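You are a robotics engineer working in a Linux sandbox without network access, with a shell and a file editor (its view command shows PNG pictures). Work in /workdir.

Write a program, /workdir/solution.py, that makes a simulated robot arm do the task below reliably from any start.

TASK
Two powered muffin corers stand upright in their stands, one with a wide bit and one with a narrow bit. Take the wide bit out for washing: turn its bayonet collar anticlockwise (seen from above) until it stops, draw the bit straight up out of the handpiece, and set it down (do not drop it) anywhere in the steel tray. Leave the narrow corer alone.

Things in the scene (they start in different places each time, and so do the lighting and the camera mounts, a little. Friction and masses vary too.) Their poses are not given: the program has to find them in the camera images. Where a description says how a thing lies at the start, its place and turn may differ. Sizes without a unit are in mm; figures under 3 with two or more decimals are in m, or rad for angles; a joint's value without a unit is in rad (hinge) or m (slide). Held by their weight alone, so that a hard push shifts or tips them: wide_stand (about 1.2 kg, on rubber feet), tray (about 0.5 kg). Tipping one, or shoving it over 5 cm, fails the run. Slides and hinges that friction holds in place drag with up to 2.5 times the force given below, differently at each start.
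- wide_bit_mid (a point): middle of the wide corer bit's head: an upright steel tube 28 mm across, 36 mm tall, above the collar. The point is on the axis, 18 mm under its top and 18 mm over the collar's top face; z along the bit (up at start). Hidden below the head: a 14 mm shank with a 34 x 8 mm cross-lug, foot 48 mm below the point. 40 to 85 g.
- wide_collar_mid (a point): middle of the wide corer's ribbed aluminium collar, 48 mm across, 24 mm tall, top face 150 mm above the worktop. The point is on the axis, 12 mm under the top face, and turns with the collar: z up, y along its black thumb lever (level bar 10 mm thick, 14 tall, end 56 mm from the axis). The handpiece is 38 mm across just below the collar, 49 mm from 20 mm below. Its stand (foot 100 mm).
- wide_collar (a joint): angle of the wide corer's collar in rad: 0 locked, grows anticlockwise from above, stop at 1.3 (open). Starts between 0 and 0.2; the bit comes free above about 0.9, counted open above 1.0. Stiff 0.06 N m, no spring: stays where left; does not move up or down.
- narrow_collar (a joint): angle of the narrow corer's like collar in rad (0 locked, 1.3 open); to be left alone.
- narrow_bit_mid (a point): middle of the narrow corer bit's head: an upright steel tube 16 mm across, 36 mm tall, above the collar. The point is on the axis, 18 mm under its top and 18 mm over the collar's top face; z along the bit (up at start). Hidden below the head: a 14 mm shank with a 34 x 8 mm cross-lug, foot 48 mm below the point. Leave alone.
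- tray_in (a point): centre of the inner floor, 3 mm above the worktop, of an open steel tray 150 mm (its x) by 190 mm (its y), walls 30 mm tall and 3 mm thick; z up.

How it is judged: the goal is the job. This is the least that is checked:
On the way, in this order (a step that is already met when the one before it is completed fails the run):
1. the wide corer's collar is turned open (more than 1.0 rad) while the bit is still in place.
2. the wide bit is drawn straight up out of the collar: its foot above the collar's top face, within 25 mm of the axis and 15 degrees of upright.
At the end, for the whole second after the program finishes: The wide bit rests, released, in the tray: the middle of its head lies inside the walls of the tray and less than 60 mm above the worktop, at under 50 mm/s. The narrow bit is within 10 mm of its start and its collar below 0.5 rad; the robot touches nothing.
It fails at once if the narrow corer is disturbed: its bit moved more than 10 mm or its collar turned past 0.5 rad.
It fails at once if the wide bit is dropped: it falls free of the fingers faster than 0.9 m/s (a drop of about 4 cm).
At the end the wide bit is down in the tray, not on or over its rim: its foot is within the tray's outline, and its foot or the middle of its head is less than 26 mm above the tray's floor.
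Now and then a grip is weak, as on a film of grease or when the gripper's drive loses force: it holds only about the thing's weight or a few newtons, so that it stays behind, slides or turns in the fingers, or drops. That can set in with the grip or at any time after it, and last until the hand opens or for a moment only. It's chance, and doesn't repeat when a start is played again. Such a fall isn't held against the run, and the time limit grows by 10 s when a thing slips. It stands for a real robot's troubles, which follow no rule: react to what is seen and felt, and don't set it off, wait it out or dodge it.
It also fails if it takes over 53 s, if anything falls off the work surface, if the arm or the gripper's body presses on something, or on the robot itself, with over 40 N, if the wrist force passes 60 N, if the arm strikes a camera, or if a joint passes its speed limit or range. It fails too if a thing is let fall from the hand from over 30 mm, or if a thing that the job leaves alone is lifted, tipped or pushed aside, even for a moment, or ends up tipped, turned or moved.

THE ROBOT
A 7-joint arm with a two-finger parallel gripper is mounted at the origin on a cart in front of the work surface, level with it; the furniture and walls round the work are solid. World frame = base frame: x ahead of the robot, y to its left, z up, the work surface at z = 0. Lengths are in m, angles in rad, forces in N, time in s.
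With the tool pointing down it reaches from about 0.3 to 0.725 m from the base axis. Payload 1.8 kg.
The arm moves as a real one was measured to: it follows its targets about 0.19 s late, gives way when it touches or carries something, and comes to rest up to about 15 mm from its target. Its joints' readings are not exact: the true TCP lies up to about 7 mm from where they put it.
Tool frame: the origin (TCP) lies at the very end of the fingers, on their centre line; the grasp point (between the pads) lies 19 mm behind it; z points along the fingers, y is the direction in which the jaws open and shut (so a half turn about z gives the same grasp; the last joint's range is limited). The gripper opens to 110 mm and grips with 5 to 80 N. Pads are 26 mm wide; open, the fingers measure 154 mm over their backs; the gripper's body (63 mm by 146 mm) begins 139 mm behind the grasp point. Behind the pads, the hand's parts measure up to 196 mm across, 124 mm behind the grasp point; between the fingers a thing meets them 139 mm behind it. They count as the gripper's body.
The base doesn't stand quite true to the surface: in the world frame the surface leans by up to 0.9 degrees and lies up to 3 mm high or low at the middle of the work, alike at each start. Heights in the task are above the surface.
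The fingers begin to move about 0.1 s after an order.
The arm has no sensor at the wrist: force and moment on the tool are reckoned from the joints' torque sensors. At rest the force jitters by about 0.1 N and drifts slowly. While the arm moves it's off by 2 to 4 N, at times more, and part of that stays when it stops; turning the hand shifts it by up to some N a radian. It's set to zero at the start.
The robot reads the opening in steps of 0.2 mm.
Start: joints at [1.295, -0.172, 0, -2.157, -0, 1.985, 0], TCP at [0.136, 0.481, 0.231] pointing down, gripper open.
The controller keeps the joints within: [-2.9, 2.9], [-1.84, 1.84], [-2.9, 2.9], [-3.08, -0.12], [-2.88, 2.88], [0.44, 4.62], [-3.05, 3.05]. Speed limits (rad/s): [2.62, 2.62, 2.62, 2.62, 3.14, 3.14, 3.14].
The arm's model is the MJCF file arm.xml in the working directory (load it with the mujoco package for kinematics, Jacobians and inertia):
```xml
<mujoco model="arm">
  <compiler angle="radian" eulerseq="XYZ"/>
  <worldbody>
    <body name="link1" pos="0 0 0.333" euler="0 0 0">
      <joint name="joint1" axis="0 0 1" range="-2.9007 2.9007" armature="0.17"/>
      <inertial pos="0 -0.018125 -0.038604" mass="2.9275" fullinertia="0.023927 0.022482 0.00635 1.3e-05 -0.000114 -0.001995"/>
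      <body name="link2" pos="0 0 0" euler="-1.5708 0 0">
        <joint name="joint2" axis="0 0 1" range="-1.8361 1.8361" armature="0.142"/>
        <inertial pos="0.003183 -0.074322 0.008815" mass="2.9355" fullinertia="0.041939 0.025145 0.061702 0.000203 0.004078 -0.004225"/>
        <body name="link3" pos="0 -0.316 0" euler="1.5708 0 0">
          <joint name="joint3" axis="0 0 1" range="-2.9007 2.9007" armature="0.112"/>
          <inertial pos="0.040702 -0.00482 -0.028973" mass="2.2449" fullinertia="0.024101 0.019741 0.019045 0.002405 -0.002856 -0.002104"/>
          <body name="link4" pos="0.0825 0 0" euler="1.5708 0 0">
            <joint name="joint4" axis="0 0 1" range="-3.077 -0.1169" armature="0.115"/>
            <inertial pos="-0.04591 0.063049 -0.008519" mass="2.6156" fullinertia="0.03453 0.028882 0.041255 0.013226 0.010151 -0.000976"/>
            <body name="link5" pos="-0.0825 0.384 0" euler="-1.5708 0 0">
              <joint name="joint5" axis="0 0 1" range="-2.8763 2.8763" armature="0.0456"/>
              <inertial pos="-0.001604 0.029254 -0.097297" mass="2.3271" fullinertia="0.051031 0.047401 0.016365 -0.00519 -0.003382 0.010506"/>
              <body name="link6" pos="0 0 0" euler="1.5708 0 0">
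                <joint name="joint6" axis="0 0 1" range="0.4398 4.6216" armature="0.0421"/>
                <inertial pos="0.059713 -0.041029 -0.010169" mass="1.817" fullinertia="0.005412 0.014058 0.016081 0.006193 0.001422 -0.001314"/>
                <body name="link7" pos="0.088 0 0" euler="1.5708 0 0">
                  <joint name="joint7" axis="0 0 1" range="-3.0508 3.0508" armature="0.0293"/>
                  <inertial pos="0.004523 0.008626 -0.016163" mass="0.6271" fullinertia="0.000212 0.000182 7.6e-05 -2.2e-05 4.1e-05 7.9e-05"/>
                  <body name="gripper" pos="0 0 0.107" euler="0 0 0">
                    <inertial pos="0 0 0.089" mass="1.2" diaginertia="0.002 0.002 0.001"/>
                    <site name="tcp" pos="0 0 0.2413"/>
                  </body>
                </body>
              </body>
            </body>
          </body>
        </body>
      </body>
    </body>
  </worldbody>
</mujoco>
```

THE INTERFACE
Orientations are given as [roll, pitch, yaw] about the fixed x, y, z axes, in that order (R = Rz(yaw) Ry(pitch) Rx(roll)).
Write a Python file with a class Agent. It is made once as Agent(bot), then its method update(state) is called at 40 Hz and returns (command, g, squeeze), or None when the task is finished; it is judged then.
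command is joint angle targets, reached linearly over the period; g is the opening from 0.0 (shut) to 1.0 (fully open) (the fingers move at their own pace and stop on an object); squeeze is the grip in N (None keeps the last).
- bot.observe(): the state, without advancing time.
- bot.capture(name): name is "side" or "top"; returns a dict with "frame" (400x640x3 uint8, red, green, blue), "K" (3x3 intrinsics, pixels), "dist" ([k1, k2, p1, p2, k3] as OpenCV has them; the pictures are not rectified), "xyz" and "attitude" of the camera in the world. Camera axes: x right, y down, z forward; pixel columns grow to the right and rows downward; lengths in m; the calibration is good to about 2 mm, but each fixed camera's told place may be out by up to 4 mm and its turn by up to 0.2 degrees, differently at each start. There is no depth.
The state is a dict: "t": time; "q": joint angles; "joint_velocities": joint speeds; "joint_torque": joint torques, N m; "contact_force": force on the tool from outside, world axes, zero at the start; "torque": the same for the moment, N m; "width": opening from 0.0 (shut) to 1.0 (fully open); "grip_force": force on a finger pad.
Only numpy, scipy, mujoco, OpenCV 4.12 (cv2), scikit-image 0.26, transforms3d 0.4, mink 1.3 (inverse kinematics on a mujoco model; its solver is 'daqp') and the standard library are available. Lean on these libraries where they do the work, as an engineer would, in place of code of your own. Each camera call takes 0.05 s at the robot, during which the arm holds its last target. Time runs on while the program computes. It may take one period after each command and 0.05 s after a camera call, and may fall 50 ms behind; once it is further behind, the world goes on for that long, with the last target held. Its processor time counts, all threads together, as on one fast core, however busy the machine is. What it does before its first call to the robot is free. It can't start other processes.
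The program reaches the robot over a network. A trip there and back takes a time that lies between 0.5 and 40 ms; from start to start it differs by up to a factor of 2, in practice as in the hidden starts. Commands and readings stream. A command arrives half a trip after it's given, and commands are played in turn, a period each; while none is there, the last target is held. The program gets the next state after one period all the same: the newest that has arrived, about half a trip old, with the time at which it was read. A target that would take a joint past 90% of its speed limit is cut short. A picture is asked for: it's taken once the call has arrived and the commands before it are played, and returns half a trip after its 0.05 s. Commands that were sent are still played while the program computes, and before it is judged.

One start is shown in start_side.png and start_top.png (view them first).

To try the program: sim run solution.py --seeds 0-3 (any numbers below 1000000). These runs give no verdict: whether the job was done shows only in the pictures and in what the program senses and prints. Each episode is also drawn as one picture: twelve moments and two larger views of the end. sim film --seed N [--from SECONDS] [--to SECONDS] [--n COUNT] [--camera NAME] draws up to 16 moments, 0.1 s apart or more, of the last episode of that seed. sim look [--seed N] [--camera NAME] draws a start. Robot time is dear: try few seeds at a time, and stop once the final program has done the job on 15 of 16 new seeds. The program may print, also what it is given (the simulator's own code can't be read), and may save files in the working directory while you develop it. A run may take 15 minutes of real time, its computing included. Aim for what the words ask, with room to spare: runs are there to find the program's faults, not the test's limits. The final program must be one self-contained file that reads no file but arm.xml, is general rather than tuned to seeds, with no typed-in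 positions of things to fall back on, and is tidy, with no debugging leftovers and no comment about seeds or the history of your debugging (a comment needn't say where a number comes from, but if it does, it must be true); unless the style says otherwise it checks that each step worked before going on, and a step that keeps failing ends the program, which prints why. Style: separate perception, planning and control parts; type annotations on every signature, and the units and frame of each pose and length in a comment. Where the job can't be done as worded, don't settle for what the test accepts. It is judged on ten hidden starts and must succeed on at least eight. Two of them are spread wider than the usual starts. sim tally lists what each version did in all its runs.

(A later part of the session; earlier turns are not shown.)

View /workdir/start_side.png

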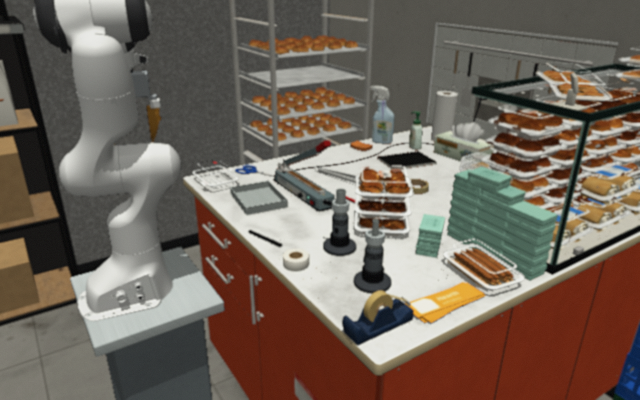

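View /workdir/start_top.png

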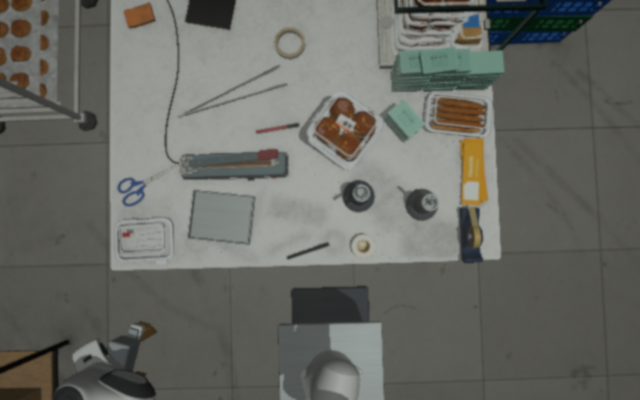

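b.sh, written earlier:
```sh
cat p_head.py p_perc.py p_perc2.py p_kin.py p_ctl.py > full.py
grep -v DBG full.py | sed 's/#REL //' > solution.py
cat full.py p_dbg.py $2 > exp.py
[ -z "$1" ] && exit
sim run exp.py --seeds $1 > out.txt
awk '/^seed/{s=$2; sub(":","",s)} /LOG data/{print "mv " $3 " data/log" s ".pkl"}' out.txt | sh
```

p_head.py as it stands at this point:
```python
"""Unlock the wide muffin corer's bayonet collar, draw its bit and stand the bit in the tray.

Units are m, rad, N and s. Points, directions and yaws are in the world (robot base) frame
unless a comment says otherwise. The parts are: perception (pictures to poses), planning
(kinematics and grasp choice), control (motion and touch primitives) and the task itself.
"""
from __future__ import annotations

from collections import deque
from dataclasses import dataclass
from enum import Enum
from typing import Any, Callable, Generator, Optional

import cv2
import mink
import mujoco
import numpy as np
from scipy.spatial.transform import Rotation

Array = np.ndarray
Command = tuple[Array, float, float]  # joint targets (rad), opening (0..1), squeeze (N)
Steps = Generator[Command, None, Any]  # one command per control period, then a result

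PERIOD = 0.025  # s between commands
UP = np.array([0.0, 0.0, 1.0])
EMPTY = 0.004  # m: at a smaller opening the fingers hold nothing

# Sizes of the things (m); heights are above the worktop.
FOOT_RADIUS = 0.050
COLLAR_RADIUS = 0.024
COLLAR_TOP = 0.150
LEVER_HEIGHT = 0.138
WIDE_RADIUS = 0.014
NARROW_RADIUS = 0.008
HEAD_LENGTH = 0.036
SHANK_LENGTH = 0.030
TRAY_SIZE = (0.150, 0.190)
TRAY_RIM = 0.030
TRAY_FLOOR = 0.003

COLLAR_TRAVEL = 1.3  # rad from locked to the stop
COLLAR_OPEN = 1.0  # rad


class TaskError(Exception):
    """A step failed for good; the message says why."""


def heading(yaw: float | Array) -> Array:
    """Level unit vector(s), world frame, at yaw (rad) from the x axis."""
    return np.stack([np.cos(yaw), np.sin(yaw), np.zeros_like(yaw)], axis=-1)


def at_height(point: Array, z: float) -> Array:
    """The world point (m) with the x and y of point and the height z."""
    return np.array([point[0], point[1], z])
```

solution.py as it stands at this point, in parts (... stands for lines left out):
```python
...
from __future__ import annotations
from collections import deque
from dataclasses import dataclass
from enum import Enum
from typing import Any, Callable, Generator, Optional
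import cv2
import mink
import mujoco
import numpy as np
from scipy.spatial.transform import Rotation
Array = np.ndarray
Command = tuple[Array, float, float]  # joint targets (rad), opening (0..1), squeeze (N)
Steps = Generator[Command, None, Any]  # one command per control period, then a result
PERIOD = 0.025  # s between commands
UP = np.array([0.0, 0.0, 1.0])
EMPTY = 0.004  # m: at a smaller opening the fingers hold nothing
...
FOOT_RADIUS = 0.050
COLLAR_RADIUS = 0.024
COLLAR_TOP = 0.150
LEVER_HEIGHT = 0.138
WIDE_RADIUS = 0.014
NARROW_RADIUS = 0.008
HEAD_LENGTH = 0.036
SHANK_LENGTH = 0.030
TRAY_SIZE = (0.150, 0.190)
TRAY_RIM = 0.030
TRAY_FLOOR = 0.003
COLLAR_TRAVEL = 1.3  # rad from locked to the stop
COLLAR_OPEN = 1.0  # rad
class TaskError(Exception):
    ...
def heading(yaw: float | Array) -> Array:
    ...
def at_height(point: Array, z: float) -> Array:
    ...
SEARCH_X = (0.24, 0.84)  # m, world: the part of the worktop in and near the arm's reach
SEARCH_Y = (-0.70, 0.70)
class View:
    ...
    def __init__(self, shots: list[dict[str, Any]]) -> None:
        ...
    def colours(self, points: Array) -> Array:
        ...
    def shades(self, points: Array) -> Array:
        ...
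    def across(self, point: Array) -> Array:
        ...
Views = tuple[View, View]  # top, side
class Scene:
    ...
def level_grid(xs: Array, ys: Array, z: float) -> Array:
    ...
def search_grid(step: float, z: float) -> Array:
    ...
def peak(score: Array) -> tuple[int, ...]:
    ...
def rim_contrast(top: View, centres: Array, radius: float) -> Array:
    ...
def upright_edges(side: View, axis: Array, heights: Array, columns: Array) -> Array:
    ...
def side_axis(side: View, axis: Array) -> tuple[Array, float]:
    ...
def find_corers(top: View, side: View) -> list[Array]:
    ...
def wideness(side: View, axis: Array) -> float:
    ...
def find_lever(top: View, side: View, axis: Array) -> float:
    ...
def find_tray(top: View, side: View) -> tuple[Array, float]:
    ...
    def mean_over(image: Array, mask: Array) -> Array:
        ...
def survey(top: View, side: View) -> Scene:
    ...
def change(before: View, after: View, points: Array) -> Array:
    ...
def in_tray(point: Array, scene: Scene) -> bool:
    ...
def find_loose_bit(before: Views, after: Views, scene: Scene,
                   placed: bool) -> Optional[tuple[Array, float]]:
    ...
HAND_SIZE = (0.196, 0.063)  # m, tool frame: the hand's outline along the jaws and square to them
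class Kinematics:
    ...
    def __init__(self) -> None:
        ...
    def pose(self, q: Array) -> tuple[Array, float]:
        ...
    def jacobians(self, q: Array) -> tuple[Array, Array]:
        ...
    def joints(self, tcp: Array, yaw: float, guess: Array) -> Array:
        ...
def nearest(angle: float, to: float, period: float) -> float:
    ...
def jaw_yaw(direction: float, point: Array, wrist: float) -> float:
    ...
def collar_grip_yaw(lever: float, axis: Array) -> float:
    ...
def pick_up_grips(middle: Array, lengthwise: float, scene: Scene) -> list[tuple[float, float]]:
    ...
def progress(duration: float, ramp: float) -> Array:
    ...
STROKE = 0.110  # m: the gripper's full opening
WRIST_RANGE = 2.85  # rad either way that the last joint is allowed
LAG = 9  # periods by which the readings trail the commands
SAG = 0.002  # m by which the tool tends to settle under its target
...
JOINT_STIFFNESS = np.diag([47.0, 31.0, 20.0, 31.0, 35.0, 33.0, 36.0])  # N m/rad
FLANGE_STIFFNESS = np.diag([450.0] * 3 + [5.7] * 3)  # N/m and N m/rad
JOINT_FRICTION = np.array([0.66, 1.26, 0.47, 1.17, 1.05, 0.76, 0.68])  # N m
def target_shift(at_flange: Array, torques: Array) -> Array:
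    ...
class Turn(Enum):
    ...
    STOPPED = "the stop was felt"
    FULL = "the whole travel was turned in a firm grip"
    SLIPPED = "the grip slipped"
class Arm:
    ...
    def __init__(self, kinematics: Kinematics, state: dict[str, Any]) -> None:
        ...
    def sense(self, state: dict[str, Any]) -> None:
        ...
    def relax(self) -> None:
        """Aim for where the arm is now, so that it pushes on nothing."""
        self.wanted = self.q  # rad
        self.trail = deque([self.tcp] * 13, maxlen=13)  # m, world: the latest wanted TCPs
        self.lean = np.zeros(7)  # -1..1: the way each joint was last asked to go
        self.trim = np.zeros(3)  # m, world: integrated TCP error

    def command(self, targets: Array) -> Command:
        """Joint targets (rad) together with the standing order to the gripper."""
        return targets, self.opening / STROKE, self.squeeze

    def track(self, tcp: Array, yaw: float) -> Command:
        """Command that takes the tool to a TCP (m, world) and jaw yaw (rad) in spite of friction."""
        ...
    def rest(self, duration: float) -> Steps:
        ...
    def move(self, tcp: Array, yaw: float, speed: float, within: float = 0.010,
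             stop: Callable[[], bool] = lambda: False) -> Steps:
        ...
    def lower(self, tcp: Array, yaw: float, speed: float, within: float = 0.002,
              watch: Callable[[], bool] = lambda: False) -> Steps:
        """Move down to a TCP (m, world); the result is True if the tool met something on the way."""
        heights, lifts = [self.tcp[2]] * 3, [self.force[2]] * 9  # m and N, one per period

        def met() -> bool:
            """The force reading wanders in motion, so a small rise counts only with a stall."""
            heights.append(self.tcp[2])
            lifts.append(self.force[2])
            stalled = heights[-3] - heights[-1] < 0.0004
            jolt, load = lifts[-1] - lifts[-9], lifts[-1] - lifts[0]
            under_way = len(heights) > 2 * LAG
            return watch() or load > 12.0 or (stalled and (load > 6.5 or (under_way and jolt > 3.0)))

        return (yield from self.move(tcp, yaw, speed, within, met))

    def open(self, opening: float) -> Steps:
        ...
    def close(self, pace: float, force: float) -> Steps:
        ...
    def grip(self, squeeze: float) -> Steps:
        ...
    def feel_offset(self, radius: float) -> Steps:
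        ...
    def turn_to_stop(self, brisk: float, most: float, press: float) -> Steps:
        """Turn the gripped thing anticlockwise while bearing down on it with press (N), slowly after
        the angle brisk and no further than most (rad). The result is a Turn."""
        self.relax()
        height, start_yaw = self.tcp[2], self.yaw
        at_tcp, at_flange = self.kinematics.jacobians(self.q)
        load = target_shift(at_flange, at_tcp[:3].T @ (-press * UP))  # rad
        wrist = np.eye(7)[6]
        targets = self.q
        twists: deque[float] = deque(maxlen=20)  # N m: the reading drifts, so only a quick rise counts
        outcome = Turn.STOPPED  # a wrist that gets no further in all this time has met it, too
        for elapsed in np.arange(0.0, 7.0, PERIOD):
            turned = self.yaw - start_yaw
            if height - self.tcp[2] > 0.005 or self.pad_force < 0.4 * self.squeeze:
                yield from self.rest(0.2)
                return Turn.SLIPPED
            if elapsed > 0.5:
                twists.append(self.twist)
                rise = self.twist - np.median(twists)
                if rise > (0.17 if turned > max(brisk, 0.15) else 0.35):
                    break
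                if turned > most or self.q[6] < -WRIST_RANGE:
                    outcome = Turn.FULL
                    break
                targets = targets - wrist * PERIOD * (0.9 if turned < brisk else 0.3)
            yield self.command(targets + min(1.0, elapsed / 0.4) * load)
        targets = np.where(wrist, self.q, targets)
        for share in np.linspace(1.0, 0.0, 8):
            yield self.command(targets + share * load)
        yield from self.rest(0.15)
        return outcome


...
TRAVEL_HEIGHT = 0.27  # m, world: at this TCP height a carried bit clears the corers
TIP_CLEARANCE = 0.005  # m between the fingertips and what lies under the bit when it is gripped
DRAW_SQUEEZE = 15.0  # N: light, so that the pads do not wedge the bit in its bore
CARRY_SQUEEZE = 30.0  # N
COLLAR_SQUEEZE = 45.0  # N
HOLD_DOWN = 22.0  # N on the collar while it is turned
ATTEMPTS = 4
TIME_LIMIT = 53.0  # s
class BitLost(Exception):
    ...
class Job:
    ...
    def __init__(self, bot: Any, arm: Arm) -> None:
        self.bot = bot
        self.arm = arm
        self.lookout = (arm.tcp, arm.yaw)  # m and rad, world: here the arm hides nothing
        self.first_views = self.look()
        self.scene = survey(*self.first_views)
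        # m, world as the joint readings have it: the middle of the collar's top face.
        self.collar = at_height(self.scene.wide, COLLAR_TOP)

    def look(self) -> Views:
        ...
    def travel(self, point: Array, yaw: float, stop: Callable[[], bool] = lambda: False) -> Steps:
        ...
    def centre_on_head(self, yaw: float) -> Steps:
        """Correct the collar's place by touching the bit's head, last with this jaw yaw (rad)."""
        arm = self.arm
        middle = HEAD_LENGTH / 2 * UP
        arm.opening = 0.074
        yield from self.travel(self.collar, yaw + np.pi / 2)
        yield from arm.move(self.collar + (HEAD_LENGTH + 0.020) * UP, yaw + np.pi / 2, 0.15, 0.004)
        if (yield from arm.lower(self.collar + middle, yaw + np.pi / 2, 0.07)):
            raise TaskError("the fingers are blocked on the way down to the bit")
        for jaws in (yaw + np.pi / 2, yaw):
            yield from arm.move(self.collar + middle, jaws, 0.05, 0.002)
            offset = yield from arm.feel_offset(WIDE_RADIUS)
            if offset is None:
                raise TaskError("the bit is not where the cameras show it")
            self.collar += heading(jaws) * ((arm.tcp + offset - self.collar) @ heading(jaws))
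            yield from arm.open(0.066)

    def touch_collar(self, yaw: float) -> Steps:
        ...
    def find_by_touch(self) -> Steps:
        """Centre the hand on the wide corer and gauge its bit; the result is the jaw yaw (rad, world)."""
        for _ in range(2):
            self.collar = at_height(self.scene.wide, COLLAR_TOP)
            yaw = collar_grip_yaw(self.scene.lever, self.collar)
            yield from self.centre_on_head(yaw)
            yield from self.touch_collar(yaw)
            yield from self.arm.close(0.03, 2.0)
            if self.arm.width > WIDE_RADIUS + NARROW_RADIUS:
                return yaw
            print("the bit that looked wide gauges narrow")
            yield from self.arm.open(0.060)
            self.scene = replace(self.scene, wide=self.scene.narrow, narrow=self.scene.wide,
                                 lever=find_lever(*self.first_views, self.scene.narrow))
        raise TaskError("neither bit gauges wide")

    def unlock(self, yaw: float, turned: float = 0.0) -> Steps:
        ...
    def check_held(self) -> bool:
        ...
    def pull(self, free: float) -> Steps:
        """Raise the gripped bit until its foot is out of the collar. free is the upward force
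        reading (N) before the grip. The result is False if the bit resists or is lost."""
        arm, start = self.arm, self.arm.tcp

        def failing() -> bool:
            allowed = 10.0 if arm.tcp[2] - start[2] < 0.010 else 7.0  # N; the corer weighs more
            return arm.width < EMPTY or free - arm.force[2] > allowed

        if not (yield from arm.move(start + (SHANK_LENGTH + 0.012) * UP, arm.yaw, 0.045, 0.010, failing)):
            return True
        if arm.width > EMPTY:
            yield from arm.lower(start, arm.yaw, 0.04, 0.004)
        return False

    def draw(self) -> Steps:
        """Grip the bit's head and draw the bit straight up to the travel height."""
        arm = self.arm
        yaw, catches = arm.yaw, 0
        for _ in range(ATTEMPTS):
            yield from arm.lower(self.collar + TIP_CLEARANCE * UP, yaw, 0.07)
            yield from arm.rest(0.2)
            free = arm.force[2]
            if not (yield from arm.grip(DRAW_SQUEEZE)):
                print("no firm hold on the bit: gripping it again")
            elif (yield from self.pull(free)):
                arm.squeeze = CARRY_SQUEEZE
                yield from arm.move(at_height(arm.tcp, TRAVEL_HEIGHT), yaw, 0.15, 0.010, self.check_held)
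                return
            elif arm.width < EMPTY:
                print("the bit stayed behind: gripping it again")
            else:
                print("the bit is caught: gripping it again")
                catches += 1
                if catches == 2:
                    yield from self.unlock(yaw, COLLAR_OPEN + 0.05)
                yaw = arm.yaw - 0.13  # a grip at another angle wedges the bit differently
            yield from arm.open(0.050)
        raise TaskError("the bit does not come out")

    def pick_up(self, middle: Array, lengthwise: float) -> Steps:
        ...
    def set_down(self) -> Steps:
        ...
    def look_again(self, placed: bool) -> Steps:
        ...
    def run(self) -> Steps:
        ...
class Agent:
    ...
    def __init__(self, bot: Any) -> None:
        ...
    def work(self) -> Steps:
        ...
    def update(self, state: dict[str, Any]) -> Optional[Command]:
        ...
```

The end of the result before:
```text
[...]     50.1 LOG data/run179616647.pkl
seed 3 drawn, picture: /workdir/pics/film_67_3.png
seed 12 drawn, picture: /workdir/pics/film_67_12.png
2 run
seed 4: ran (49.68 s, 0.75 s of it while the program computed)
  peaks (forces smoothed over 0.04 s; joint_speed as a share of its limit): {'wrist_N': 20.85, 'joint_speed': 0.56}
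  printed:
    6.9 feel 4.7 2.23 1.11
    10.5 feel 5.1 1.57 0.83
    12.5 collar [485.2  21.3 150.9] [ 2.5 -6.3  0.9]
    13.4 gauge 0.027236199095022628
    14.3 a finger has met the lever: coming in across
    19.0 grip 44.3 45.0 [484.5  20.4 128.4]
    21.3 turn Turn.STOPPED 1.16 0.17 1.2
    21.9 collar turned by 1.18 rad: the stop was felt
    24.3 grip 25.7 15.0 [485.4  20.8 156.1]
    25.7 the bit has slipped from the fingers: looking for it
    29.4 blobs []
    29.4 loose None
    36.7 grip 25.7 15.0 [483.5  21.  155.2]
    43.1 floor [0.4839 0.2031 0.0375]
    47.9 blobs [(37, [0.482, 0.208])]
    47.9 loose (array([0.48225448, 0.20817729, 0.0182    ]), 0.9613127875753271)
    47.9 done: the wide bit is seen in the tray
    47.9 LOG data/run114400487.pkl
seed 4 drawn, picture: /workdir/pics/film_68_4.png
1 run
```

```bash
cd /workdir; python - <<'E'
def rep(a,b):
    global s
    assert s.count(a)==1,(s.count(a),a); s=s.replace(a,b)
s=open('p_ctl.py').read()
rep("(0.17 if turned > max(brisk, 0.15) else 0.35)","(0.17 if turned > max(brisk + 0.25, 0.15) else 0.35)")
a=s.index('            allowed = 10.0'); b=s.index('        if arm.width > EMPTY:\n            yield from arm.lower(start')
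s=s[:a]+'''            if arm.tcp[2] - start[2] < 0.010:  # still deep in its bore, so it is safe to grip again
                return free - arm.force[2] > 10.0 or arm.pad_force < 0.4 * arm.squeeze
            return free - arm.force[2] > 7.0 or arm.width < EMPTY

        if not (yield from arm.move(start + (SHANK_LENGTH + 0.012) * UP, arm.yaw, 0.045, 0.010, failing)):
            if arm.pad_force < 0.4 * arm.squeeze:
                yield from arm.rest(0.5)  # time for empty fingers to shut
            return arm.width > EMPTY
'''+s[b:]
rep("the bit is caught: gripping it again","the bit is caught or weakly held: gripping it again")
rep("The result is False if the bit resists or is lost.","The result is False if the bit resists or the grip fails.")
rep('''"""Move down to a TCP (m, world); the result is True if the tool met something on the way."""''','''"""Move down to a TCP (m, world) and jaw yaw (rad, world) as move() does. The result is True
        if the tool met something on the way, or watch() ended the move."""''')
rep("    def command(self","    def command(self")
rep('''        self.collar = at_height(self.scene.wide, COLLAR_TOP)
        print''','''        self.collar = at_height(self.scene.wide, COLLAR_TOP)
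        print''')
rep("        middle = HEAD_LENGTH / 2 * UP\n","        middle = HEAD_LENGTH / 2 * UP  # m, world axes: from the collar's top to the head's middle\n")
open('p_ctl.py','w').write(s)
E
sh b.sh; sed -n '/^# Control/,$p' solution.py; awk 'length>110' solution.py; wc -l solution.py
```

```bash
cd /workdir; sim run solution.py --seeds 100-107 | tee f1.txt
```

```text
# Control
# ---------------------------------------------------------------------------------------------

STROKE = 0.110  # m: the gripper's full opening
WRIST_RANGE = 2.85  # rad either way that the last joint is allowed
LAG = 9  # periods by which the readings trail the commands
SAG = 0.002  # m by which the tool tends to settle under its target
# The arm's springiness and friction, from a model fitted to recorded motions.
JOINT_STIFFNESS = np.diag([47.0, 31.0, 20.0, 31.0, 35.0, 33.0, 36.0])  # N m/rad
FLANGE_STIFFNESS = np.diag([450.0] * 3 + [5.7] * 3)  # N/m and N m/rad
JOINT_FRICTION = np.array([0.66, 1.26, 0.47, 1.17, 1.05, 0.76, 0.68])  # N m


def target_shift(at_flange: Array, torques: Array) -> Array:
    """Shift of the joint targets (rad) that exerts torques (N m), given the flange's Jacobian."""
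    return np.linalg.solve(JOINT_STIFFNESS + at_flange.T @ FLANGE_STIFFNESS @ at_flange, torques)


class Turn(Enum):
    """How a turn of the wrist ended."""

    STOPPED = "the stop was felt"
    FULL = "the whole travel was turned in a firm grip"
    SLIPPED = "the grip slipped"


class Arm:
    """Motion and touch primitives. Each is a generator that yields one command per period."""

    def __init__(self, kinematics: Kinematics, state: dict[str, Any]) -> None:
        self.kinematics = kinematics
        self.forces: deque[Array] = deque(maxlen=3)
        self.twists: deque[float] = deque(maxlen=3)
        self.opening = STROKE  # m, as ordered
        self.squeeze = 10.0  # N, as ordered
        self.sense(state)
        self.relax()

    def sense(self, state: dict[str, Any]) -> None:
        """Take in the newest readings."""
        self.time = state["t"]  # s
        self.q = np.array(state["q"])  # rad
        self.speeds = np.array(state["joint_velocities"])  # rad/s
        self.tcp, self.yaw = self.kinematics.pose(self.q)  # m and rad, world
        self.width = state["width"] * STROKE  # m
        self.pad_force = state["grip_force"]  # N
        self.forces.append(np.array(state["contact_force"]))
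        self.twists.append(-state["torque"][2])
        self.force = np.mean(self.forces, axis=0)  # N, world; only its changes can be trusted
        self.twist = float(np.mean(self.twists))  # N m that the wrist exerts about world z

    def relax(self) -> None:
        """Aim for where the arm is now, so that it pushes on nothing."""
        self.wanted = self.q  # rad
        self.trail = deque([self.tcp] * 13, maxlen=13)  # m, world: the latest wanted TCPs
        self.lean = np.zeros(7)  # -1..1: the way each joint was last asked to go
        self.trim = np.zeros(3)  # m, world: integrated TCP error

    def command(self, targets: Array) -> Command:
        """Joint targets (rad) together with the standing order to the gripper."""
        return targets, self.opening / STROKE, self.squeeze

    def track(self, tcp: Array, yaw: float) -> Command:
        """Command that takes the tool to a TCP (m, world) and jaw yaw (rad) in spite of friction."""
        wanted = self.kinematics.joints(tcp, yaw, self.wanted)
        self.lean = np.clip(self.lean + (wanted - self.wanted) / 0.002, -1.0, 1.0)
        self.wanted = wanted
        at_tcp, at_flange = self.kinematics.jacobians(wanted)
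        unstick = target_shift(at_flange, 0.7 * JOINT_FRICTION * self.lean)

        # What error is left is integrated at low speed and forgotten at high speed.
        self.trail.append(tcp)
        haste = np.linalg.norm(tcp - self.trail[0]) / 0.006
        self.trim *= 1 - PERIOD * min(2.0, haste)
        self.trim += 2.0 * PERIOD * (self.trail[-1 - LAG] - self.tcp) / (1 + haste**2)
        self.trim = self.trim.clip(-0.015, 0.015)
        return self.command(wanted + unstick + np.linalg.pinv(at_tcp)[:, :3] @ (self.trim + SAG * UP))

    def rest(self, duration: float) -> Steps:
        """Stand still, yielding to any contact, for a duration (s)."""
        self.relax()
        for _ in range(round(duration / PERIOD)):
            yield self.command(self.wanted)

    def move(self, tcp: Array, yaw: float, speed: float, within: float = 0.010,
             stop: Callable[[], bool] = lambda: False) -> Steps:
        """Go straight to a TCP (m, world) and jaw yaw (rad, world) at speed (m/s), and settle to
        within a distance (m). The result is True if stop() ended the move early."""
        start, start_yaw = self.kinematics.pose(self.wanted)
        distance, turn = np.linalg.norm(tcp - start), abs(yaw - start_yaw)
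        ramp = 0.7 if turn > 0.5 or min(distance, speed) > 0.15 else 0.3  # s
        shares = progress(max(distance / speed, turn / 1.8), ramp)
        for i, share in enumerate(np.r_[shares, np.ones(round(1.0 / PERIOD))]):
            if stop():
                self.relax()
                return True
            miss = np.linalg.norm((self.tcp - tcp) * [1.0, 1.0, 0.5])  # height matters less
            if i >= len(shares) and miss < within and abs(self.speeds).max() < 25 * within:
                break
            yield self.track(start + share * (tcp - start), start_yaw + share * (yaw - start_yaw))
        if miss > within + 0.015:
            raise TaskError(f"the arm does not get to {tcp.round(3)}")
        return False

    def lower(self, tcp: Array, yaw: float, speed: float, within: float = 0.002,
              watch: Callable[[], bool] = lambda: False) -> Steps:
        """Move down to a TCP (m, world) and jaw yaw (rad, world) as move() does. The result is True
        if the tool met something on the way, or watch() ended the move."""
        heights, lifts = [self.tcp[2]] * 3, [self.force[2]] * 9  # m and N, one per period

        def met() -> bool:
            """The force reading wanders in motion, so a small rise counts only with a stall."""
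            heights.append(self.tcp[2])
            lifts.append(self.force[2])
            stalled = heights[-3] - heights[-1] < 0.0004
            jolt, load = lifts[-1] - lifts[-9], lifts[-1] - lifts[0]
            under_way = len(heights) > 2 * LAG
            return watch() or load > 12.0 or (stalled and (load > 6.5 or (under_way and jolt > 3.0)))

        return (yield from self.move(tcp, yaw, speed, within, met))

    def open(self, opening: float) -> Steps:
        """Open the fingers to an opening (m) with the arm at rest."""
        self.opening = opening
        self.relax()
        for _ in range(round(1.5 / PERIOD)):
            if self.width > opening - 0.003:
                return
            yield self.command(self.wanted)
        raise TaskError("the gripper does not open")

    def close(self, pace: float, force: float) -> Steps:
        """Close at a pace (m/s) until a pad feels force (N); the result is False if none does."""
        self.relax()
        self.opening = self.width
        for _ in range(round((self.width / pace + 0.3) / PERIOD)):
            if self.pad_force > force:
                return self.width > EMPTY
            self.opening = max(0.0, self.opening - pace * PERIOD)
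            yield self.command(self.wanted)
        return False

    def grip(self, squeeze: float) -> Steps:
        """Close gently and hold with squeeze (N); the result says whether a thing is held firmly."""
        self.squeeze = squeeze
        yield from self.close(0.04, 3.0)
        self.opening = 0.0
        yield from self.rest(0.3)
        return self.width > EMPTY and self.pad_force > 0.6 * squeeze

    def feel_offset(self, radius: float) -> Steps:
        """Close until a pad touches an upright cylinder of this radius (m). The result is the world
        vector (m) along the jaws from the TCP to its axis, or None if nothing is there."""
        yield from self.rest(0.15)
        history = [self.force]
        for command in self.close(0.025, 0.25):
            yield command
            history.append(self.force)
        if self.width < EMPTY:
            return None
        offset, jaws = max(0.0, self.width / 2 + 0.0004 - radius), heading(self.yaw)
        self.opening = self.width - 0.001
        free = np.mean(history[-12:-3] or history[:1], axis=0)
        yield from self.rest(0.1)
        push = (self.force - free) @ jaws
        return np.sign(push) * offset * jaws

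    def turn_to_stop(self, brisk: float, most: float, press: float) -> Steps:
        """Turn the gripped thing anticlockwise while bearing down on it with press (N), slowly after
        the angle brisk and no further than most (rad). The result is a Turn."""
        self.relax()
        height, start_yaw = self.tcp[2], self.yaw
        at_tcp, at_flange = self.kinematics.jacobians(self.q)
        load = target_shift(at_flange, at_tcp[:3].T @ (-press * UP))  # rad
        wrist = np.eye(7)[6]
        targets = self.q
        twists: deque[float] = deque(maxlen=20)  # N m: the reading drifts, so only a quick rise counts
        outcome = Turn.STOPPED  # a wrist that gets no further in all this time has met it, too
        for elapsed in np.arange(0.0, 7.0, PERIOD):
            turned = self.yaw - start_yaw
            if height - self.tcp[2] > 0.005 or self.pad_force < 0.4 * self.squeeze:
                yield from self.rest(0.2)
                return Turn.SLIPPED
            if elapsed > 0.5:
                twists.append(self.twist)
                rise = self.twist - np.median(twists)
                if rise > (0.17 if turned > max(brisk + 0.25, 0.15) else 0.35):
                    break
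                if turned > most or self.q[6] < -WRIST_RANGE:
                    outcome = Turn.FULL
                    break
                targets = targets - wrist * PERIOD * (0.9 if turned < brisk else 0.3)
            yield self.command(targets + min(1.0, elapsed / 0.4) * load)
        targets = np.where(wrist, self.q, targets)
        for share in np.linspace(1.0, 0.0, 8):
            yield self.command(targets + share * load)
        yield from self.rest(0.15)
        return outcome


# ---------------------------------------------------------------------------------------------
# Task
# ---------------------------------------------------------------------------------------------

TRAVEL_HEIGHT = 0.27  # m, world: at this TCP height a carried bit clears the corers
TIP_CLEARANCE = 0.005  # m between the fingertips and what lies under the bit when it is gripped
DRAW_SQUEEZE = 15.0  # N: light, so that the pads do not wedge the bit in its bore
CARRY_SQUEEZE = 30.0  # N
COLLAR_SQUEEZE = 45.0  # N
HOLD_DOWN = 22.0  # N on the collar while it is turned
ATTEMPTS = 4
TIME_LIMIT = 53.0  # s


class BitLost(Exception):
    """The bit is not, or no longer, between the fingers."""


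class Job:
    """The steps of the task, each checked before the next begins."""

    def __init__(self, bot: Any, arm: Arm) -> None:
        self.bot = bot
        self.arm = arm
        self.lookout = (arm.tcp, arm.yaw)  # m and rad, world: here the arm hides nothing
        self.first_views = self.look()
        self.scene = survey(*self.first_views)
        # m, world as the joint readings have it: the middle of the collar's top face.
        self.collar = at_height(self.scene.wide, COLLAR_TOP)

    def look(self) -> Views:
        """Fresh pictures from both cameras."""
        top, side = (View([self.bot.capture(name) for _ in range(2)]) for name in ("top", "side"))
        return top, side

    def travel(self, point: Array, yaw: float, stop: Callable[[], bool] = lambda: False) -> Steps:
        """Rise to the travel height and cross to above a world point (m), with a jaw yaw (rad)."""
        arm = self.arm
        if arm.tcp[2] < TRAVEL_HEIGHT - 0.05:
            yield from arm.move(at_height(arm.tcp, TRAVEL_HEIGHT - 0.03), arm.yaw, 0.35, 0.03, stop)
        yield from arm.move(at_height(point, TRAVEL_HEIGHT), yaw, 0.40, 0.010, stop)

    def centre_on_head(self, yaw: float) -> Steps:
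        """Correct the collar's place by touching the bit's head, last with this jaw yaw (rad)."""
        arm = self.arm
        middle = HEAD_LENGTH / 2 * UP  # m, world axes: from the collar's top to the head's middle
        arm.opening = 0.074
        yield from self.travel(self.collar, yaw + np.pi / 2)
        yield from arm.move(self.collar + (HEAD_LENGTH + 0.020) * UP, yaw + np.pi / 2, 0.15, 0.004)
        if (yield from arm.lower(self.collar + middle, yaw + np.pi / 2, 0.07)):
            raise TaskError("the fingers are blocked on the way down to the bit")
        for jaws in (yaw + np.pi / 2, yaw):
            yield from arm.move(self.collar + middle, jaws, 0.05, 0.002)
            offset = yield from arm.feel_offset(WIDE_RADIUS)
            if offset is None:
                raise TaskError("the bit is not where the cameras show it")
            self.collar += heading(jaws) * ((arm.tcp + offset - self.collar) @ heading(jaws))
            yield from arm.open(0.066)

    def touch_collar(self, yaw: float) -> Steps:
        """Correct the collar's height by touching its top face, the jaws at yaw (rad, world)."""
        arm = self.arm
        yield from arm.move(self.collar + 0.015 * UP, yaw, 0.05, 0.002)
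        arm.opening = 2 * WIDE_RADIUS + 0.008
        yield from arm.rest(0.3)
        if not (yield from arm.lower(self.collar - 0.020 * UP, yaw, 0.025)):
            raise TaskError("the collar is not under the bit")
        self.collar[2] = arm.tcp[2]
        yield from arm.move(self.collar + TIP_CLEARANCE * UP, yaw, 0.05, 0.002)

    def find_by_touch(self) -> Steps:
        """Centre the hand on the wide corer and gauge its bit; the result is the jaw yaw (rad, world)."""
        for _ in range(2):
            self.collar = at_height(self.scene.wide, COLLAR_TOP)
            yaw = collar_grip_yaw(self.scene.lever, self.collar)
            yield from self.centre_on_head(yaw)
            yield from self.touch_collar(yaw)
            yield from self.arm.close(0.03, 2.0)
            if self.arm.width > WIDE_RADIUS + NARROW_RADIUS:
                return yaw
            print("the bit that looked wide gauges narrow")
            yield from self.arm.open(0.060)
            self.scene = replace(self.scene, wide=self.scene.narrow, narrow=self.scene.wide,
                                 lever=find_lever(*self.first_views, self.scene.narrow))
        raise TaskError("neither bit gauges wide")

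    def unlock(self, yaw: float, turned: float = 0.0) -> Steps:
        """Grip the collar, the jaws at yaw (rad, world), and turn it to its stop; an earlier try
        may have turned it by up to turned (rad).

        By its own weight the stand resists hardly more than the collar does, so it is held down."""
        arm = self.arm
        hold = self.collar - 0.022 * UP  # m, world: fingertips at the collar's lower edge
        clear = 2 * COLLAR_RADIUS + 0.018  # m of opening
        doubt = turned  # rad of the hand's turn that the collar may not have followed
        yield from arm.open(clear)
        if (yield from arm.lower(hold, yaw, 0.06)):
            print("a finger has met the lever: coming in across")
            yield from arm.move(self.collar + 0.012 * UP, yaw, 0.06)
            yaw = collar_grip_yaw(yaw, self.collar)
            yield from arm.move(self.collar + 0.012 * UP, yaw, 0.06, 0.002)
            if (yield from arm.lower(hold, yaw, 0.06)):
                raise TaskError("the fingers are blocked on the way down to the collar")
        for _ in range(ATTEMPTS):
            outcome = Turn.SLIPPED
            if (yield from arm.grip(COLLAR_SQUEEZE)):
                most = COLLAR_TRAVEL + 0.12 - turned + doubt
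                outcome = yield from arm.turn_to_stop(0.85 - turned, most, HOLD_DOWN)
            gained, yaw = arm.yaw - yaw, arm.yaw
            turned += gained
            yield from arm.open(clear)
            print(f"collar turned by {turned:.2f} rad: {outcome.value}")
            if outcome is Turn.SLIPPED:
                doubt += min(gained, 0.4)
            elif turned > COLLAR_OPEN + 0.05:
                return
            yield from arm.move(hold, yaw, 0.06, 0.002)
        raise TaskError("the collar does not turn to its stop")

    def check_held(self) -> bool:
        """A stop condition for moves with the bit: it raises BitLost once the fingers are empty."""
        if self.arm.width < EMPTY:
            raise BitLost
        return False

    def pull(self, free: float) -> Steps:
        """Raise the gripped bit until its foot is out of the collar. free is the upward force
        reading (N) before the grip. The result is False if the bit resists or the grip fails."""
        arm, start = self.arm, self.arm.tcp

        def failing() -> bool:
            if arm.tcp[2] - start[2] < 0.010:  # still deep in its bore, so it is safe to grip again
                return free - arm.force[2] > 10.0 or arm.pad_force < 0.4 * arm.squeeze
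            return free - arm.force[2] > 7.0 or arm.width < EMPTY

        if not (yield from arm.move(start + (SHANK_LENGTH + 0.012) * UP, arm.yaw, 0.045, 0.010, failing)):
            if arm.pad_force < 0.4 * arm.squeeze:
                yield from arm.rest(0.5)  # time for empty fingers to shut
            return arm.width > EMPTY
        if arm.width > EMPTY:
            yield from arm.lower(start, arm.yaw, 0.04, 0.004)
        return False

    def draw(self) -> Steps:
        """Grip the bit's head and draw the bit straight up to the travel height."""
        arm = self.arm
        yaw, catches = arm.yaw, 0
        for _ in range(ATTEMPTS):
            yield from arm.lower(self.collar + TIP_CLEARANCE * UP, yaw, 0.07)
            yield from arm.rest(0.2)
            free = arm.force[2]
            if not (yield from arm.grip(DRAW_SQUEEZE)):
                print("no firm hold on the bit: gripping it again")
            elif (yield from self.pull(free)):
                arm.squeeze = CARRY_SQUEEZE
                yield from arm.move(at_height(arm.tcp, TRAVEL_HEIGHT), yaw, 0.15, 0.010, self.check_held)
                return
            elif arm.width < EMPTY:
                print("the bit stayed behind: gripping it again")
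            else:
                print("the bit is caught or weakly held: gripping it again")
                catches += 1
                if catches == 2:
                    yield from self.unlock(yaw, COLLAR_OPEN + 0.05)
                yaw = arm.yaw - 0.13  # a grip at another angle wedges the bit differently
            yield from arm.open(0.050)
        raise TaskError("the bit does not come out")

    def pick_up(self, middle: Array, lengthwise: float) -> Steps:
        """Pick up a bit that lies with its middle (m, world) and lengthwise yaw (rad) as given."""
        arm = self.arm
        if not 0.28 < np.hypot(*middle[:2]) < 0.75:
            raise TaskError("the bit has fallen out of reach")
        for yaw, opening in pick_up_grips(middle, lengthwise, self.scene):
            arm.opening = opening
            yield from self.travel(middle, yaw)
            if not (yield from arm.lower(at_height(middle, 0.04), yaw, 0.10, 0.004)):
                yield from arm.lower(at_height(middle, -0.020), yaw, 0.04)
            if arm.tcp[2] < 1.5 * WIDE_RADIUS:
                yield from arm.move(arm.tcp + 0.003 * UP, yaw, 0.05, 0.002)
                if not (yield from arm.grip(CARRY_SQUEEZE)):
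                    raise BitLost
                return
            print("the way down to the fallen bit is blocked")
        raise TaskError("the fallen bit lies where the hand cannot get at it")

    def set_down(self) -> Steps:
        """Carry the bit to the tray's centre, lower it until it is borne, and let go."""
        arm, tray = self.arm, self.scene.tray
        yaw = nearest(self.scene.tray_yaw + np.pi / 2, (arm.yaw + self.lookout[1]) / 2, np.pi)
        yield from self.travel(tray, yaw, self.check_held)
        # The slow part begins high enough for a bit that has slid down to the fingertips.
        above = at_height(tray, TRAY_FLOOR + SHANK_LENGTH + HEAD_LENGTH + 0.012)
        yield from arm.move(above, yaw, 0.25, 0.004, self.check_held)
        if not (yield from arm.lower(at_height(tray, -0.020), yaw, 0.03, watch=self.check_held)):
            raise TaskError("the tray's floor is not felt")
        yield from arm.rest(0.3)
        for opening in np.linspace(arm.width, arm.width + 0.010, 16):
            arm.opening = opening
            yield arm.command(arm.wanted)
        yield from arm.open(0.065)

    def look_again(self, placed: bool) -> Steps:
        """Go back to the lookout; the result is the loose bit's pose (m and rad, world), or None."""
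        yield from self.arm.open(0.065)
        yield from self.travel(*self.lookout)
        self.arm.opening = STROKE
        yield from self.arm.move(*self.lookout, 0.15, 0.003)
        yield from self.arm.rest(0.1)
        return find_loose_bit(self.first_views, self.look(), self.scene, placed)

    def run(self) -> Steps:
        """The whole job."""
        yaw = yield from self.find_by_touch()
        yield from self.unlock(yaw)
        yaw, fetch = self.arm.yaw, self.draw()
        for _ in range(ATTEMPTS):
            placed = True
            try:
                yield from fetch
                yield from self.set_down()
                if self.arm.time > TIME_LIMIT - 8.0:
                    yield from self.arm.move(self.arm.tcp + 0.08 * UP, self.arm.yaw, 0.2, 0.03)
                    print("done: the wide bit was felt to land in the tray; no time is left to look")
                    return
            except BitLost:
                placed = False
                print("the bit has slipped from the fingers: looking for it")
            loose = yield from self.look_again(placed)
            if loose is None:
                yield from self.travel(self.collar, yaw)
                fetch = self.draw()
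            elif in_tray(loose[0], self.scene):
                print("done: the wide bit is seen in the tray")
                return
            else:
                fetch = self.pick_up(*loose)
        raise TaskError("the bit keeps slipping")


class Agent:
    """Feeds the readings to the job and hands its commands to the robot."""

    def __init__(self, bot: Any) -> None:
        cv2.setNumThreads(1)
        self.bot = bot
        self.arm = Arm(Kinematics(), bot.observe())
        self.steps = self.work()

    def work(self) -> Steps:
        """Do the job; if it can't be done, say why and stop."""
        try:
            yield from Job(self.bot, self.arm).run()
        except TaskError as error:
            print(f"giving up: {error}")
            yield from self.arm.rest(0.2)

    def update(self, state: dict[str, Any]) -> Optional[Command]:
        """The next command, or None once the job has ended."""
        self.arm.sense(state)
        return next(self.steps, None)
832 solution.py
```

```text
seed 100: ran (36.42 s, 0.68 s of it while the program computed)
  peaks (forces smoothed over 0.04 s; joint_speed as a share of its limit): {'wrist_N': 20.16, 'joint_speed': 0.56}
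  printed:
    collar turned by 1.15 rad: the stop was felt
    done: the wide bit is seen in the tray
seed 101: ran (38.49 s, 0.65 s of it while the program computed)
  peaks (forces smoothed over 0.04 s; joint_speed as a share of its limit): {'wrist_N': 22.16, 'joint_speed': 0.56}
  printed:
    collar turned by 0.19 rad: the stop was felt
    collar turned by 1.20 rad: the stop was felt
    done: the wide bit is seen in the tray
seed 102: ran (34.63 s, 0.64 s of it while the program computed)
  peaks (forces smoothed over 0.04 s; joint_speed as a share of its limit): {'wrist_N': 21.81, 'joint_speed': 0.56}
  printed:
    collar turned by 1.34 rad: the stop was felt
    done: the wide bit is seen in the tray
seed 103: ran (35.81 s, 0.68 s of it while the program computed)
  peaks (forces smoothed over 0.04 s; joint_speed as a share of its limit): {'wrist_N': 21.11, 'joint_speed': 0.56}
  printed:
    collar turned by 1.33 rad: the stop was felt
    done: the wide bit is seen in the tray
seed 104: ran (35.81 s, 0.61 s of it while the program computed)
  peaks (forces smoothed over 0.04 s; joint_speed as a share of its limit): {'wrist_N': 19.76, 'joint_speed': 0.56}
  printed:
    collar turned by 1.29 rad: the stop was felt
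    done: the wide bit is seen in the tray
seed 105: ran (34.07 s, 0.65 s of it while the program computed)
  peaks (forces smoothed over 0.04 s; joint_speed as a share of its limit): {'wrist_N': 19.62, 'joint_speed': 0.56}
  printed:
    collar turned by 1.13 rad: the stop was felt
    done: the wide bit is seen in the tray
seed 106: ran (37.29 s, 0.66 s of it while the program computed)
  peaks (forces smoothed over 0.04 s; joint_speed as a share of its limit): {'wrist_N': 20.1, 'joint_speed': 0.56}
  printed:
    collar turned by 1.29 rad: the stop was felt
    done: the wide bit is seen in the tray
seed 107: ran (35.46 s, 0.71 s of it while the program computed)
  peaks (forces smoothed over 0.04 s; joint_speed as a share of its limit): {'wrist_N': 21.35, 'joint_speed': 0.56}
  printed:
    collar turned by 1.38 rad: the stop was felt
    done: the wide bit is seen in the tray
seed 100 drawn, picture: /workdir/pics/film_76_100.png
seed 101 drawn, picture: /workdir/pics/film_76_101.png
seed 102 drawn, picture: /workdir/pics/film_76_102.png
seed 103 drawn, picture: /workdir/pics/film_76_103.png
seed 104 drawn, picture: /workdir/pics/film_76_104.png
seed 105 drawn, picture: /workdir/pics/film_76_105.png
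seed 106 drawn, picture: /workdir/pics/film_76_106.png
seed 107 drawn, picture: /workdir/pics/film_76_107.png
8 run
```

```bash
cd /workdir; sed -i 's/import dataclass$/import dataclass, replace/' p_head.py; python - <<'E'
s=open('p_ctl.py').read()
a=s.index('            if loose is None:'); b=s.index('            else:\n                fetch = self.pick_up')
s=s[:a]+'''            if loose is not None and in_tray(loose[0], self.scene):
                print("done: the wide bit is seen in the tray")
                return
            if placed:
                raise TaskError("the bit was felt to land in the tray, but is not to be seen there")
            if loose is None:  # nothing new on the worktop: it should still be in the corer
                yield from self.travel(self.collar, yaw)
                fetch = self.draw()
'''+s[b:]
open('p_ctl.py','w').write(s)
E
printf '_w=wideness\ndef wideness(*a): return -_w(*a)\n' > inj3.py; sh b.sh 13 inj3.py; grep -v -e fits -e Scene -e ' move' -e ' 0.0 ' out.txt
```

```bash
cd /workdir; sim run solution.py --seeds 200-215 > f2.txt; grep -v -e drawn -e printed f2.txt | sed 's/(forces.*limit)//'; python - <<'E'
import re,cv2,numpy as np
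F=re.findall(r'picture: (\S+)',open('/workdir/f2.txt').read()); print(len(F))
T=[]
for f in F:
    im=cv2.imread(f); t=np.hstack([im[820:990,130:480],im[860:1030,790:990]]); cv2.putText(t,f[-7:-4],(2,14),0,.5,(0,0,255),2); T.append(t)
T+=[0*T[0]]*(-len(T)%3)
cv2.imwrite('/workdir/pics/end.png',np.vstack([np.hstack(T[i:i+3]) for i in range(0,len(T),3)]))
E
```

View /workdir/pics/end.png

```text
seed 13: ran (49.59 s, 0.61 s of it while the program computed)
  peaks (forces smoothed over 0.04 s; joint_speed as a share of its limit): {'wrist_N': 20.43, 'joint_speed': 0.63}
  printed:
    7.5 feel 0.5 2.03 1.09
    13.9 collar [490.4 -42.3 150.4] [-1.  -0.8  0.4]
    15.5 gauge 0.01702262443438914
    15.5 the bit that looked wide gauges narrow
    15.8 lever 82.0 margin 0.96
    22.1 feel 6.4 1.42 0.83
    25.9 feel 2.5 2.07 1.19
    27.8 collar [ 519.6 -182.4  151.7] [-5.4 -5.4  1.7]
    28.7 gauge 0.0268579185520362
    31.6 grip 44.3 45.0 [ 519.3 -182.   128.9]
    32.3 turn Turn.STOPPED 0.02 0.36 1.2
    32.9 collar turned by 0.06 rad: the stop was felt
    34.2 grip 44.3 45.0 [ 520.3 -181.9  128.4]
    36.4 turn Turn.STOPPED 1.11 0.29 1.0
    37.0 collar turned by 1.18 rad: the stop was felt
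    39.5 grip 25.7 15.0 [ 520.4 -182.   157.3]
    46.6 floor [0.4437 0.2581 0.038 ]
    48.3 done: the wide bit was felt to land in the tray; no time is left to look
    48.3 LOG data/run711261725.pkl
seed 13 drawn, picture: /workdir/pics/film_77_13.png
1 run
```

```text
seed 200: ran (38.43 s, 0.67 s of it while the program computed)
  peaks : {'wrist_N': 21.7, 'joint_speed': 0.56}
    collar turned by 1.32 rad: the stop was felt
    no firm hold on the bit: gripping it again
    done: the wide bit is seen in the tray
seed 201: ran (35.12 s, 0.68 s of it while the program computed)
  peaks : {'wrist_N': 21.55, 'joint_speed': 0.56}
    collar turned by 1.34 rad: the stop was felt
    done: the wide bit is seen in the tray
seed 202: ran (34.46 s, 0.66 s of it while the program computed)
  peaks : {'wrist_N': 20.81, 'joint_speed': 0.57}
    collar turned by 1.20 rad: the stop was felt
    done: the wide bit is seen in the tray
seed 203: ran (35.37 s, 0.65 s of it while the program computed)
  peaks : {'wrist_N': 19.93, 'joint_speed': 0.56}
    collar turned by 1.31 rad: the stop was felt
    giving up: the bit was felt to land in the tray, but is not to be seen there
seed 204: ran (35.26 s, 0.65 s of it while the program computed)
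  peaks : {'wrist_N': 20.16, 'joint_speed': 0.56}
    collar turned by 1.23 rad: the stop was felt
    done: the wide bit is seen in the tray
seed 205: ran (35.76 s, 0.68 s of it while the program computed)
  peaks : {'wrist_N': 19.68, 'joint_speed': 0.56}
    collar turned by 1.26 rad: the stop was felt
    done: the wide bit is seen in the tray
seed 206: ran (38.07 s, 0.67 s of it while the program computed)
  peaks : {'wrist_N': 20.18, 'joint_speed': 0.56}
    collar turned by 0.82 rad: the stop was felt
    collar turned by 1.22 rad: the stop was felt
    done: the wide bit is seen in the tray
seed 207: ran (36.05 s, 0.72 s of it while the program computed)
  peaks : {'wrist_N': 20.33, 'joint_speed': 0.56}
    collar turned by 1.33 rad: the stop was felt
    done: the wide bit is seen in the tray
seed 208: ran (35.1 s, 0.68 s of it while the program computed)
  peaks : {'wrist_N': 20.54, 'joint_speed': 0.56}
    collar turned by 1.15 rad: the stop was felt
    done: the wide bit is seen in the tray
seed 209: ran (36.84 s, 0.64 s of it while the program computed)
  peaks : {'wrist_N': 19.38, 'joint_speed': 0.56}
    collar turned by 1.22 rad: the stop was felt
    done: the wide bit is seen in the tray
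seed 210: ran (35.94 s, 0.67 s of it while the program computed)
  peaks : {'wrist_N': 19.72, 'joint_speed': 0.56}
    collar turned by 1.24 rad: the stop was felt
    done: the wide bit is seen in the tray
seed 211: ran (35.56 s, 0.68 s of it while the program computed)
  peaks : {'wrist_N': 20.18, 'joint_speed': 0.56}
    collar turned by 1.29 rad: the stop was felt
    done: the wide bit is seen in the tray
seed 212: ran (38.16 s, 0.7 s of it while the program computed)
  peaks : {'wrist_N': 19.52, 'joint_speed': 0.56}
    collar turned by 1.27 rad: the stop was felt
    no firm hold on the bit: gripping it again
    done: the wide bit is seen in the tray
seed 213: ran (35.36 s, 0.69 s of it while the program computed)
  peaks : {'wrist_N': 20.3, 'joint_speed': 0.56}
    collar turned by 1.15 rad: the stop was felt
    done: the wide bit is seen in the tray
seed 214: ran (35.0 s, 0.65 s of it while the program computed)
  peaks : {'wrist_N': 21.39, 'joint_speed': 0.56}
    collar turned by 1.17 rad: the stop was felt
    done: the wide bit is seen in the tray
seed 215: ran (35.04 s, 0.66 s of it while the program computed)
  peaks : {'wrist_N': 20.38, 'joint_speed': 0.56}
    collar turned by 1.33 rad: the stop was felt
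    done: the wide bit is seen in the tray
16 run
16
```

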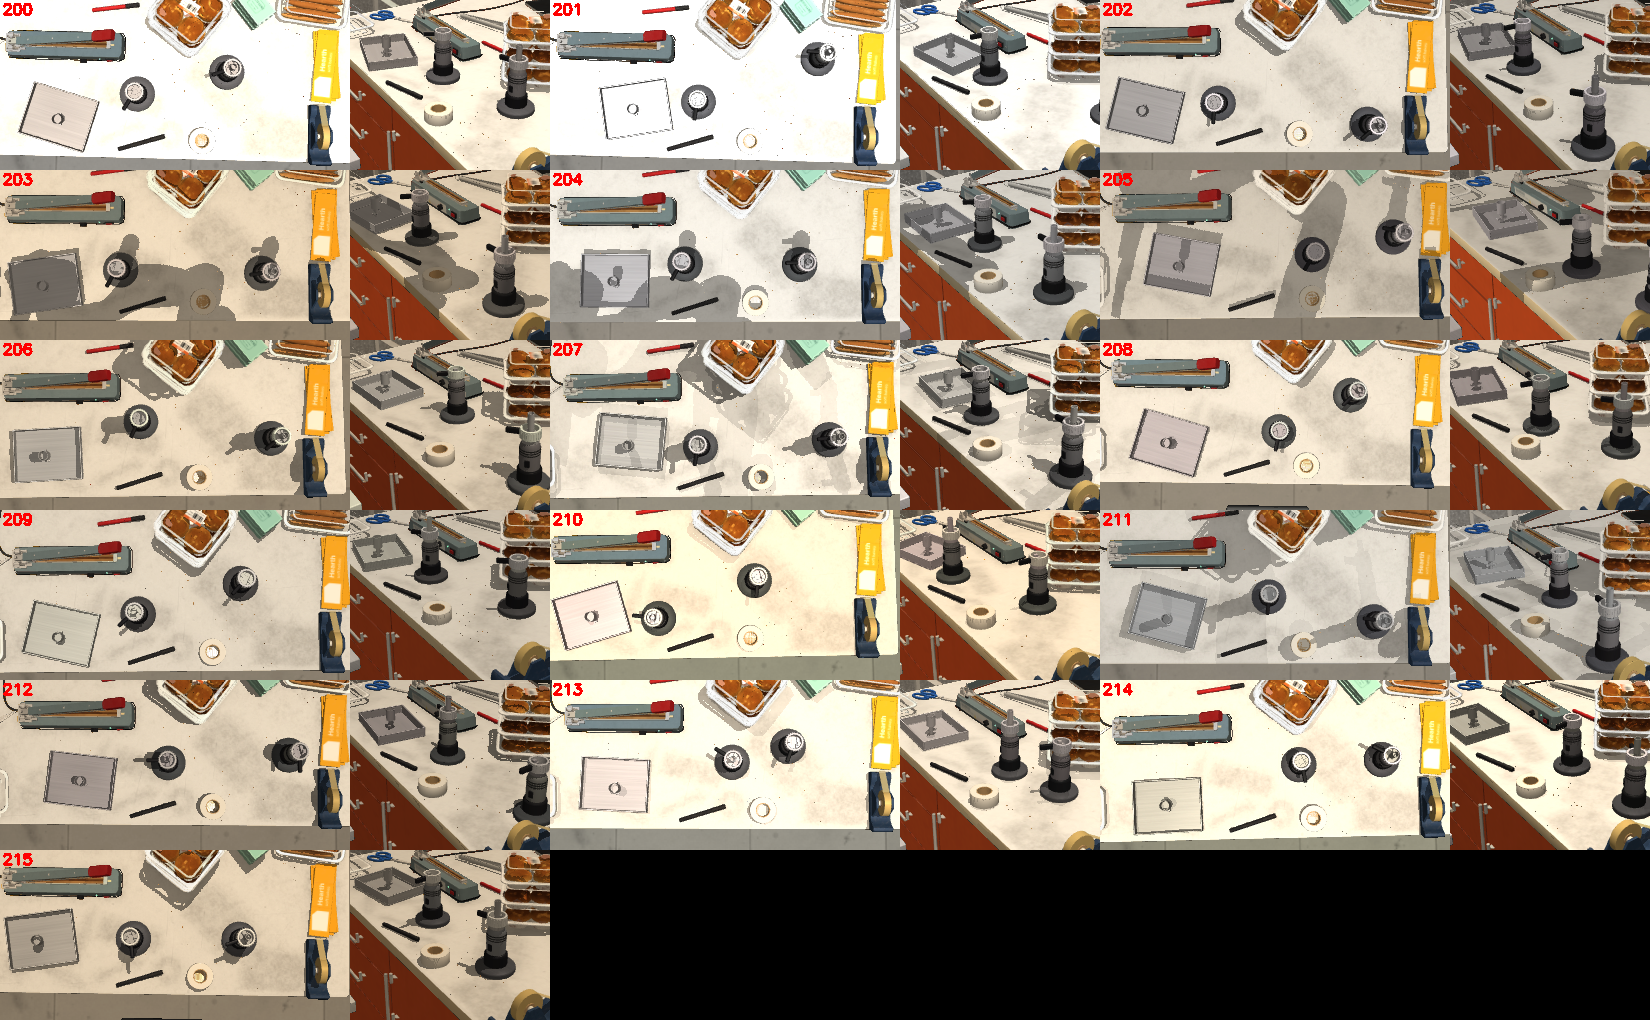

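```bash
cd /workdir; grep -n -i -E 'DBG|#REL|seed|pickle' solution.py; python - <<'E'
import ast
t=ast.parse(open('solution.py').read())
print('unannotated:',[f.name for f in ast.walk(t) if isinstance(f,ast.FunctionDef) and (f.returns is None or any(a.annotation is None and a.arg!='self' for a in f.args.args))])
E
sim tally | tail -6
```

```text
unannotated: []
version 9, exp.py: 3 runs, on seeds 3,12,32; peak wrist force 25 N, highest fall 199 mm, largest shift of a thing to be left alone 0 mm
version 10, exp.py: 2 runs, on seeds 3,12; peak wrist force 21 N, highest fall 166 mm, largest shift of a thing to be left alone 0 mm
version 11, exp.py: 1 runs, on seeds 4; peak wrist force 21 N, highest fall 0 mm, largest shift of a thing to be left alone 0 mm
version 12, solution.py: 8 runs, on seeds 100-107; peak wrist force 22 N, highest fall 0 mm, largest shift of a thing to be left alone 0 mm
version 13, exp.py: 1 runs, on seeds 13; peak wrist force 20 N, highest fall 0 mm, largest shift of a thing to be left alone 0 mm
version 14, solution.py as it stands: 16 runs, on seeds 200-215; peak wrist force 22 N, highest fall 0 mm, largest shift of a thing to be left alone 0 mm
```

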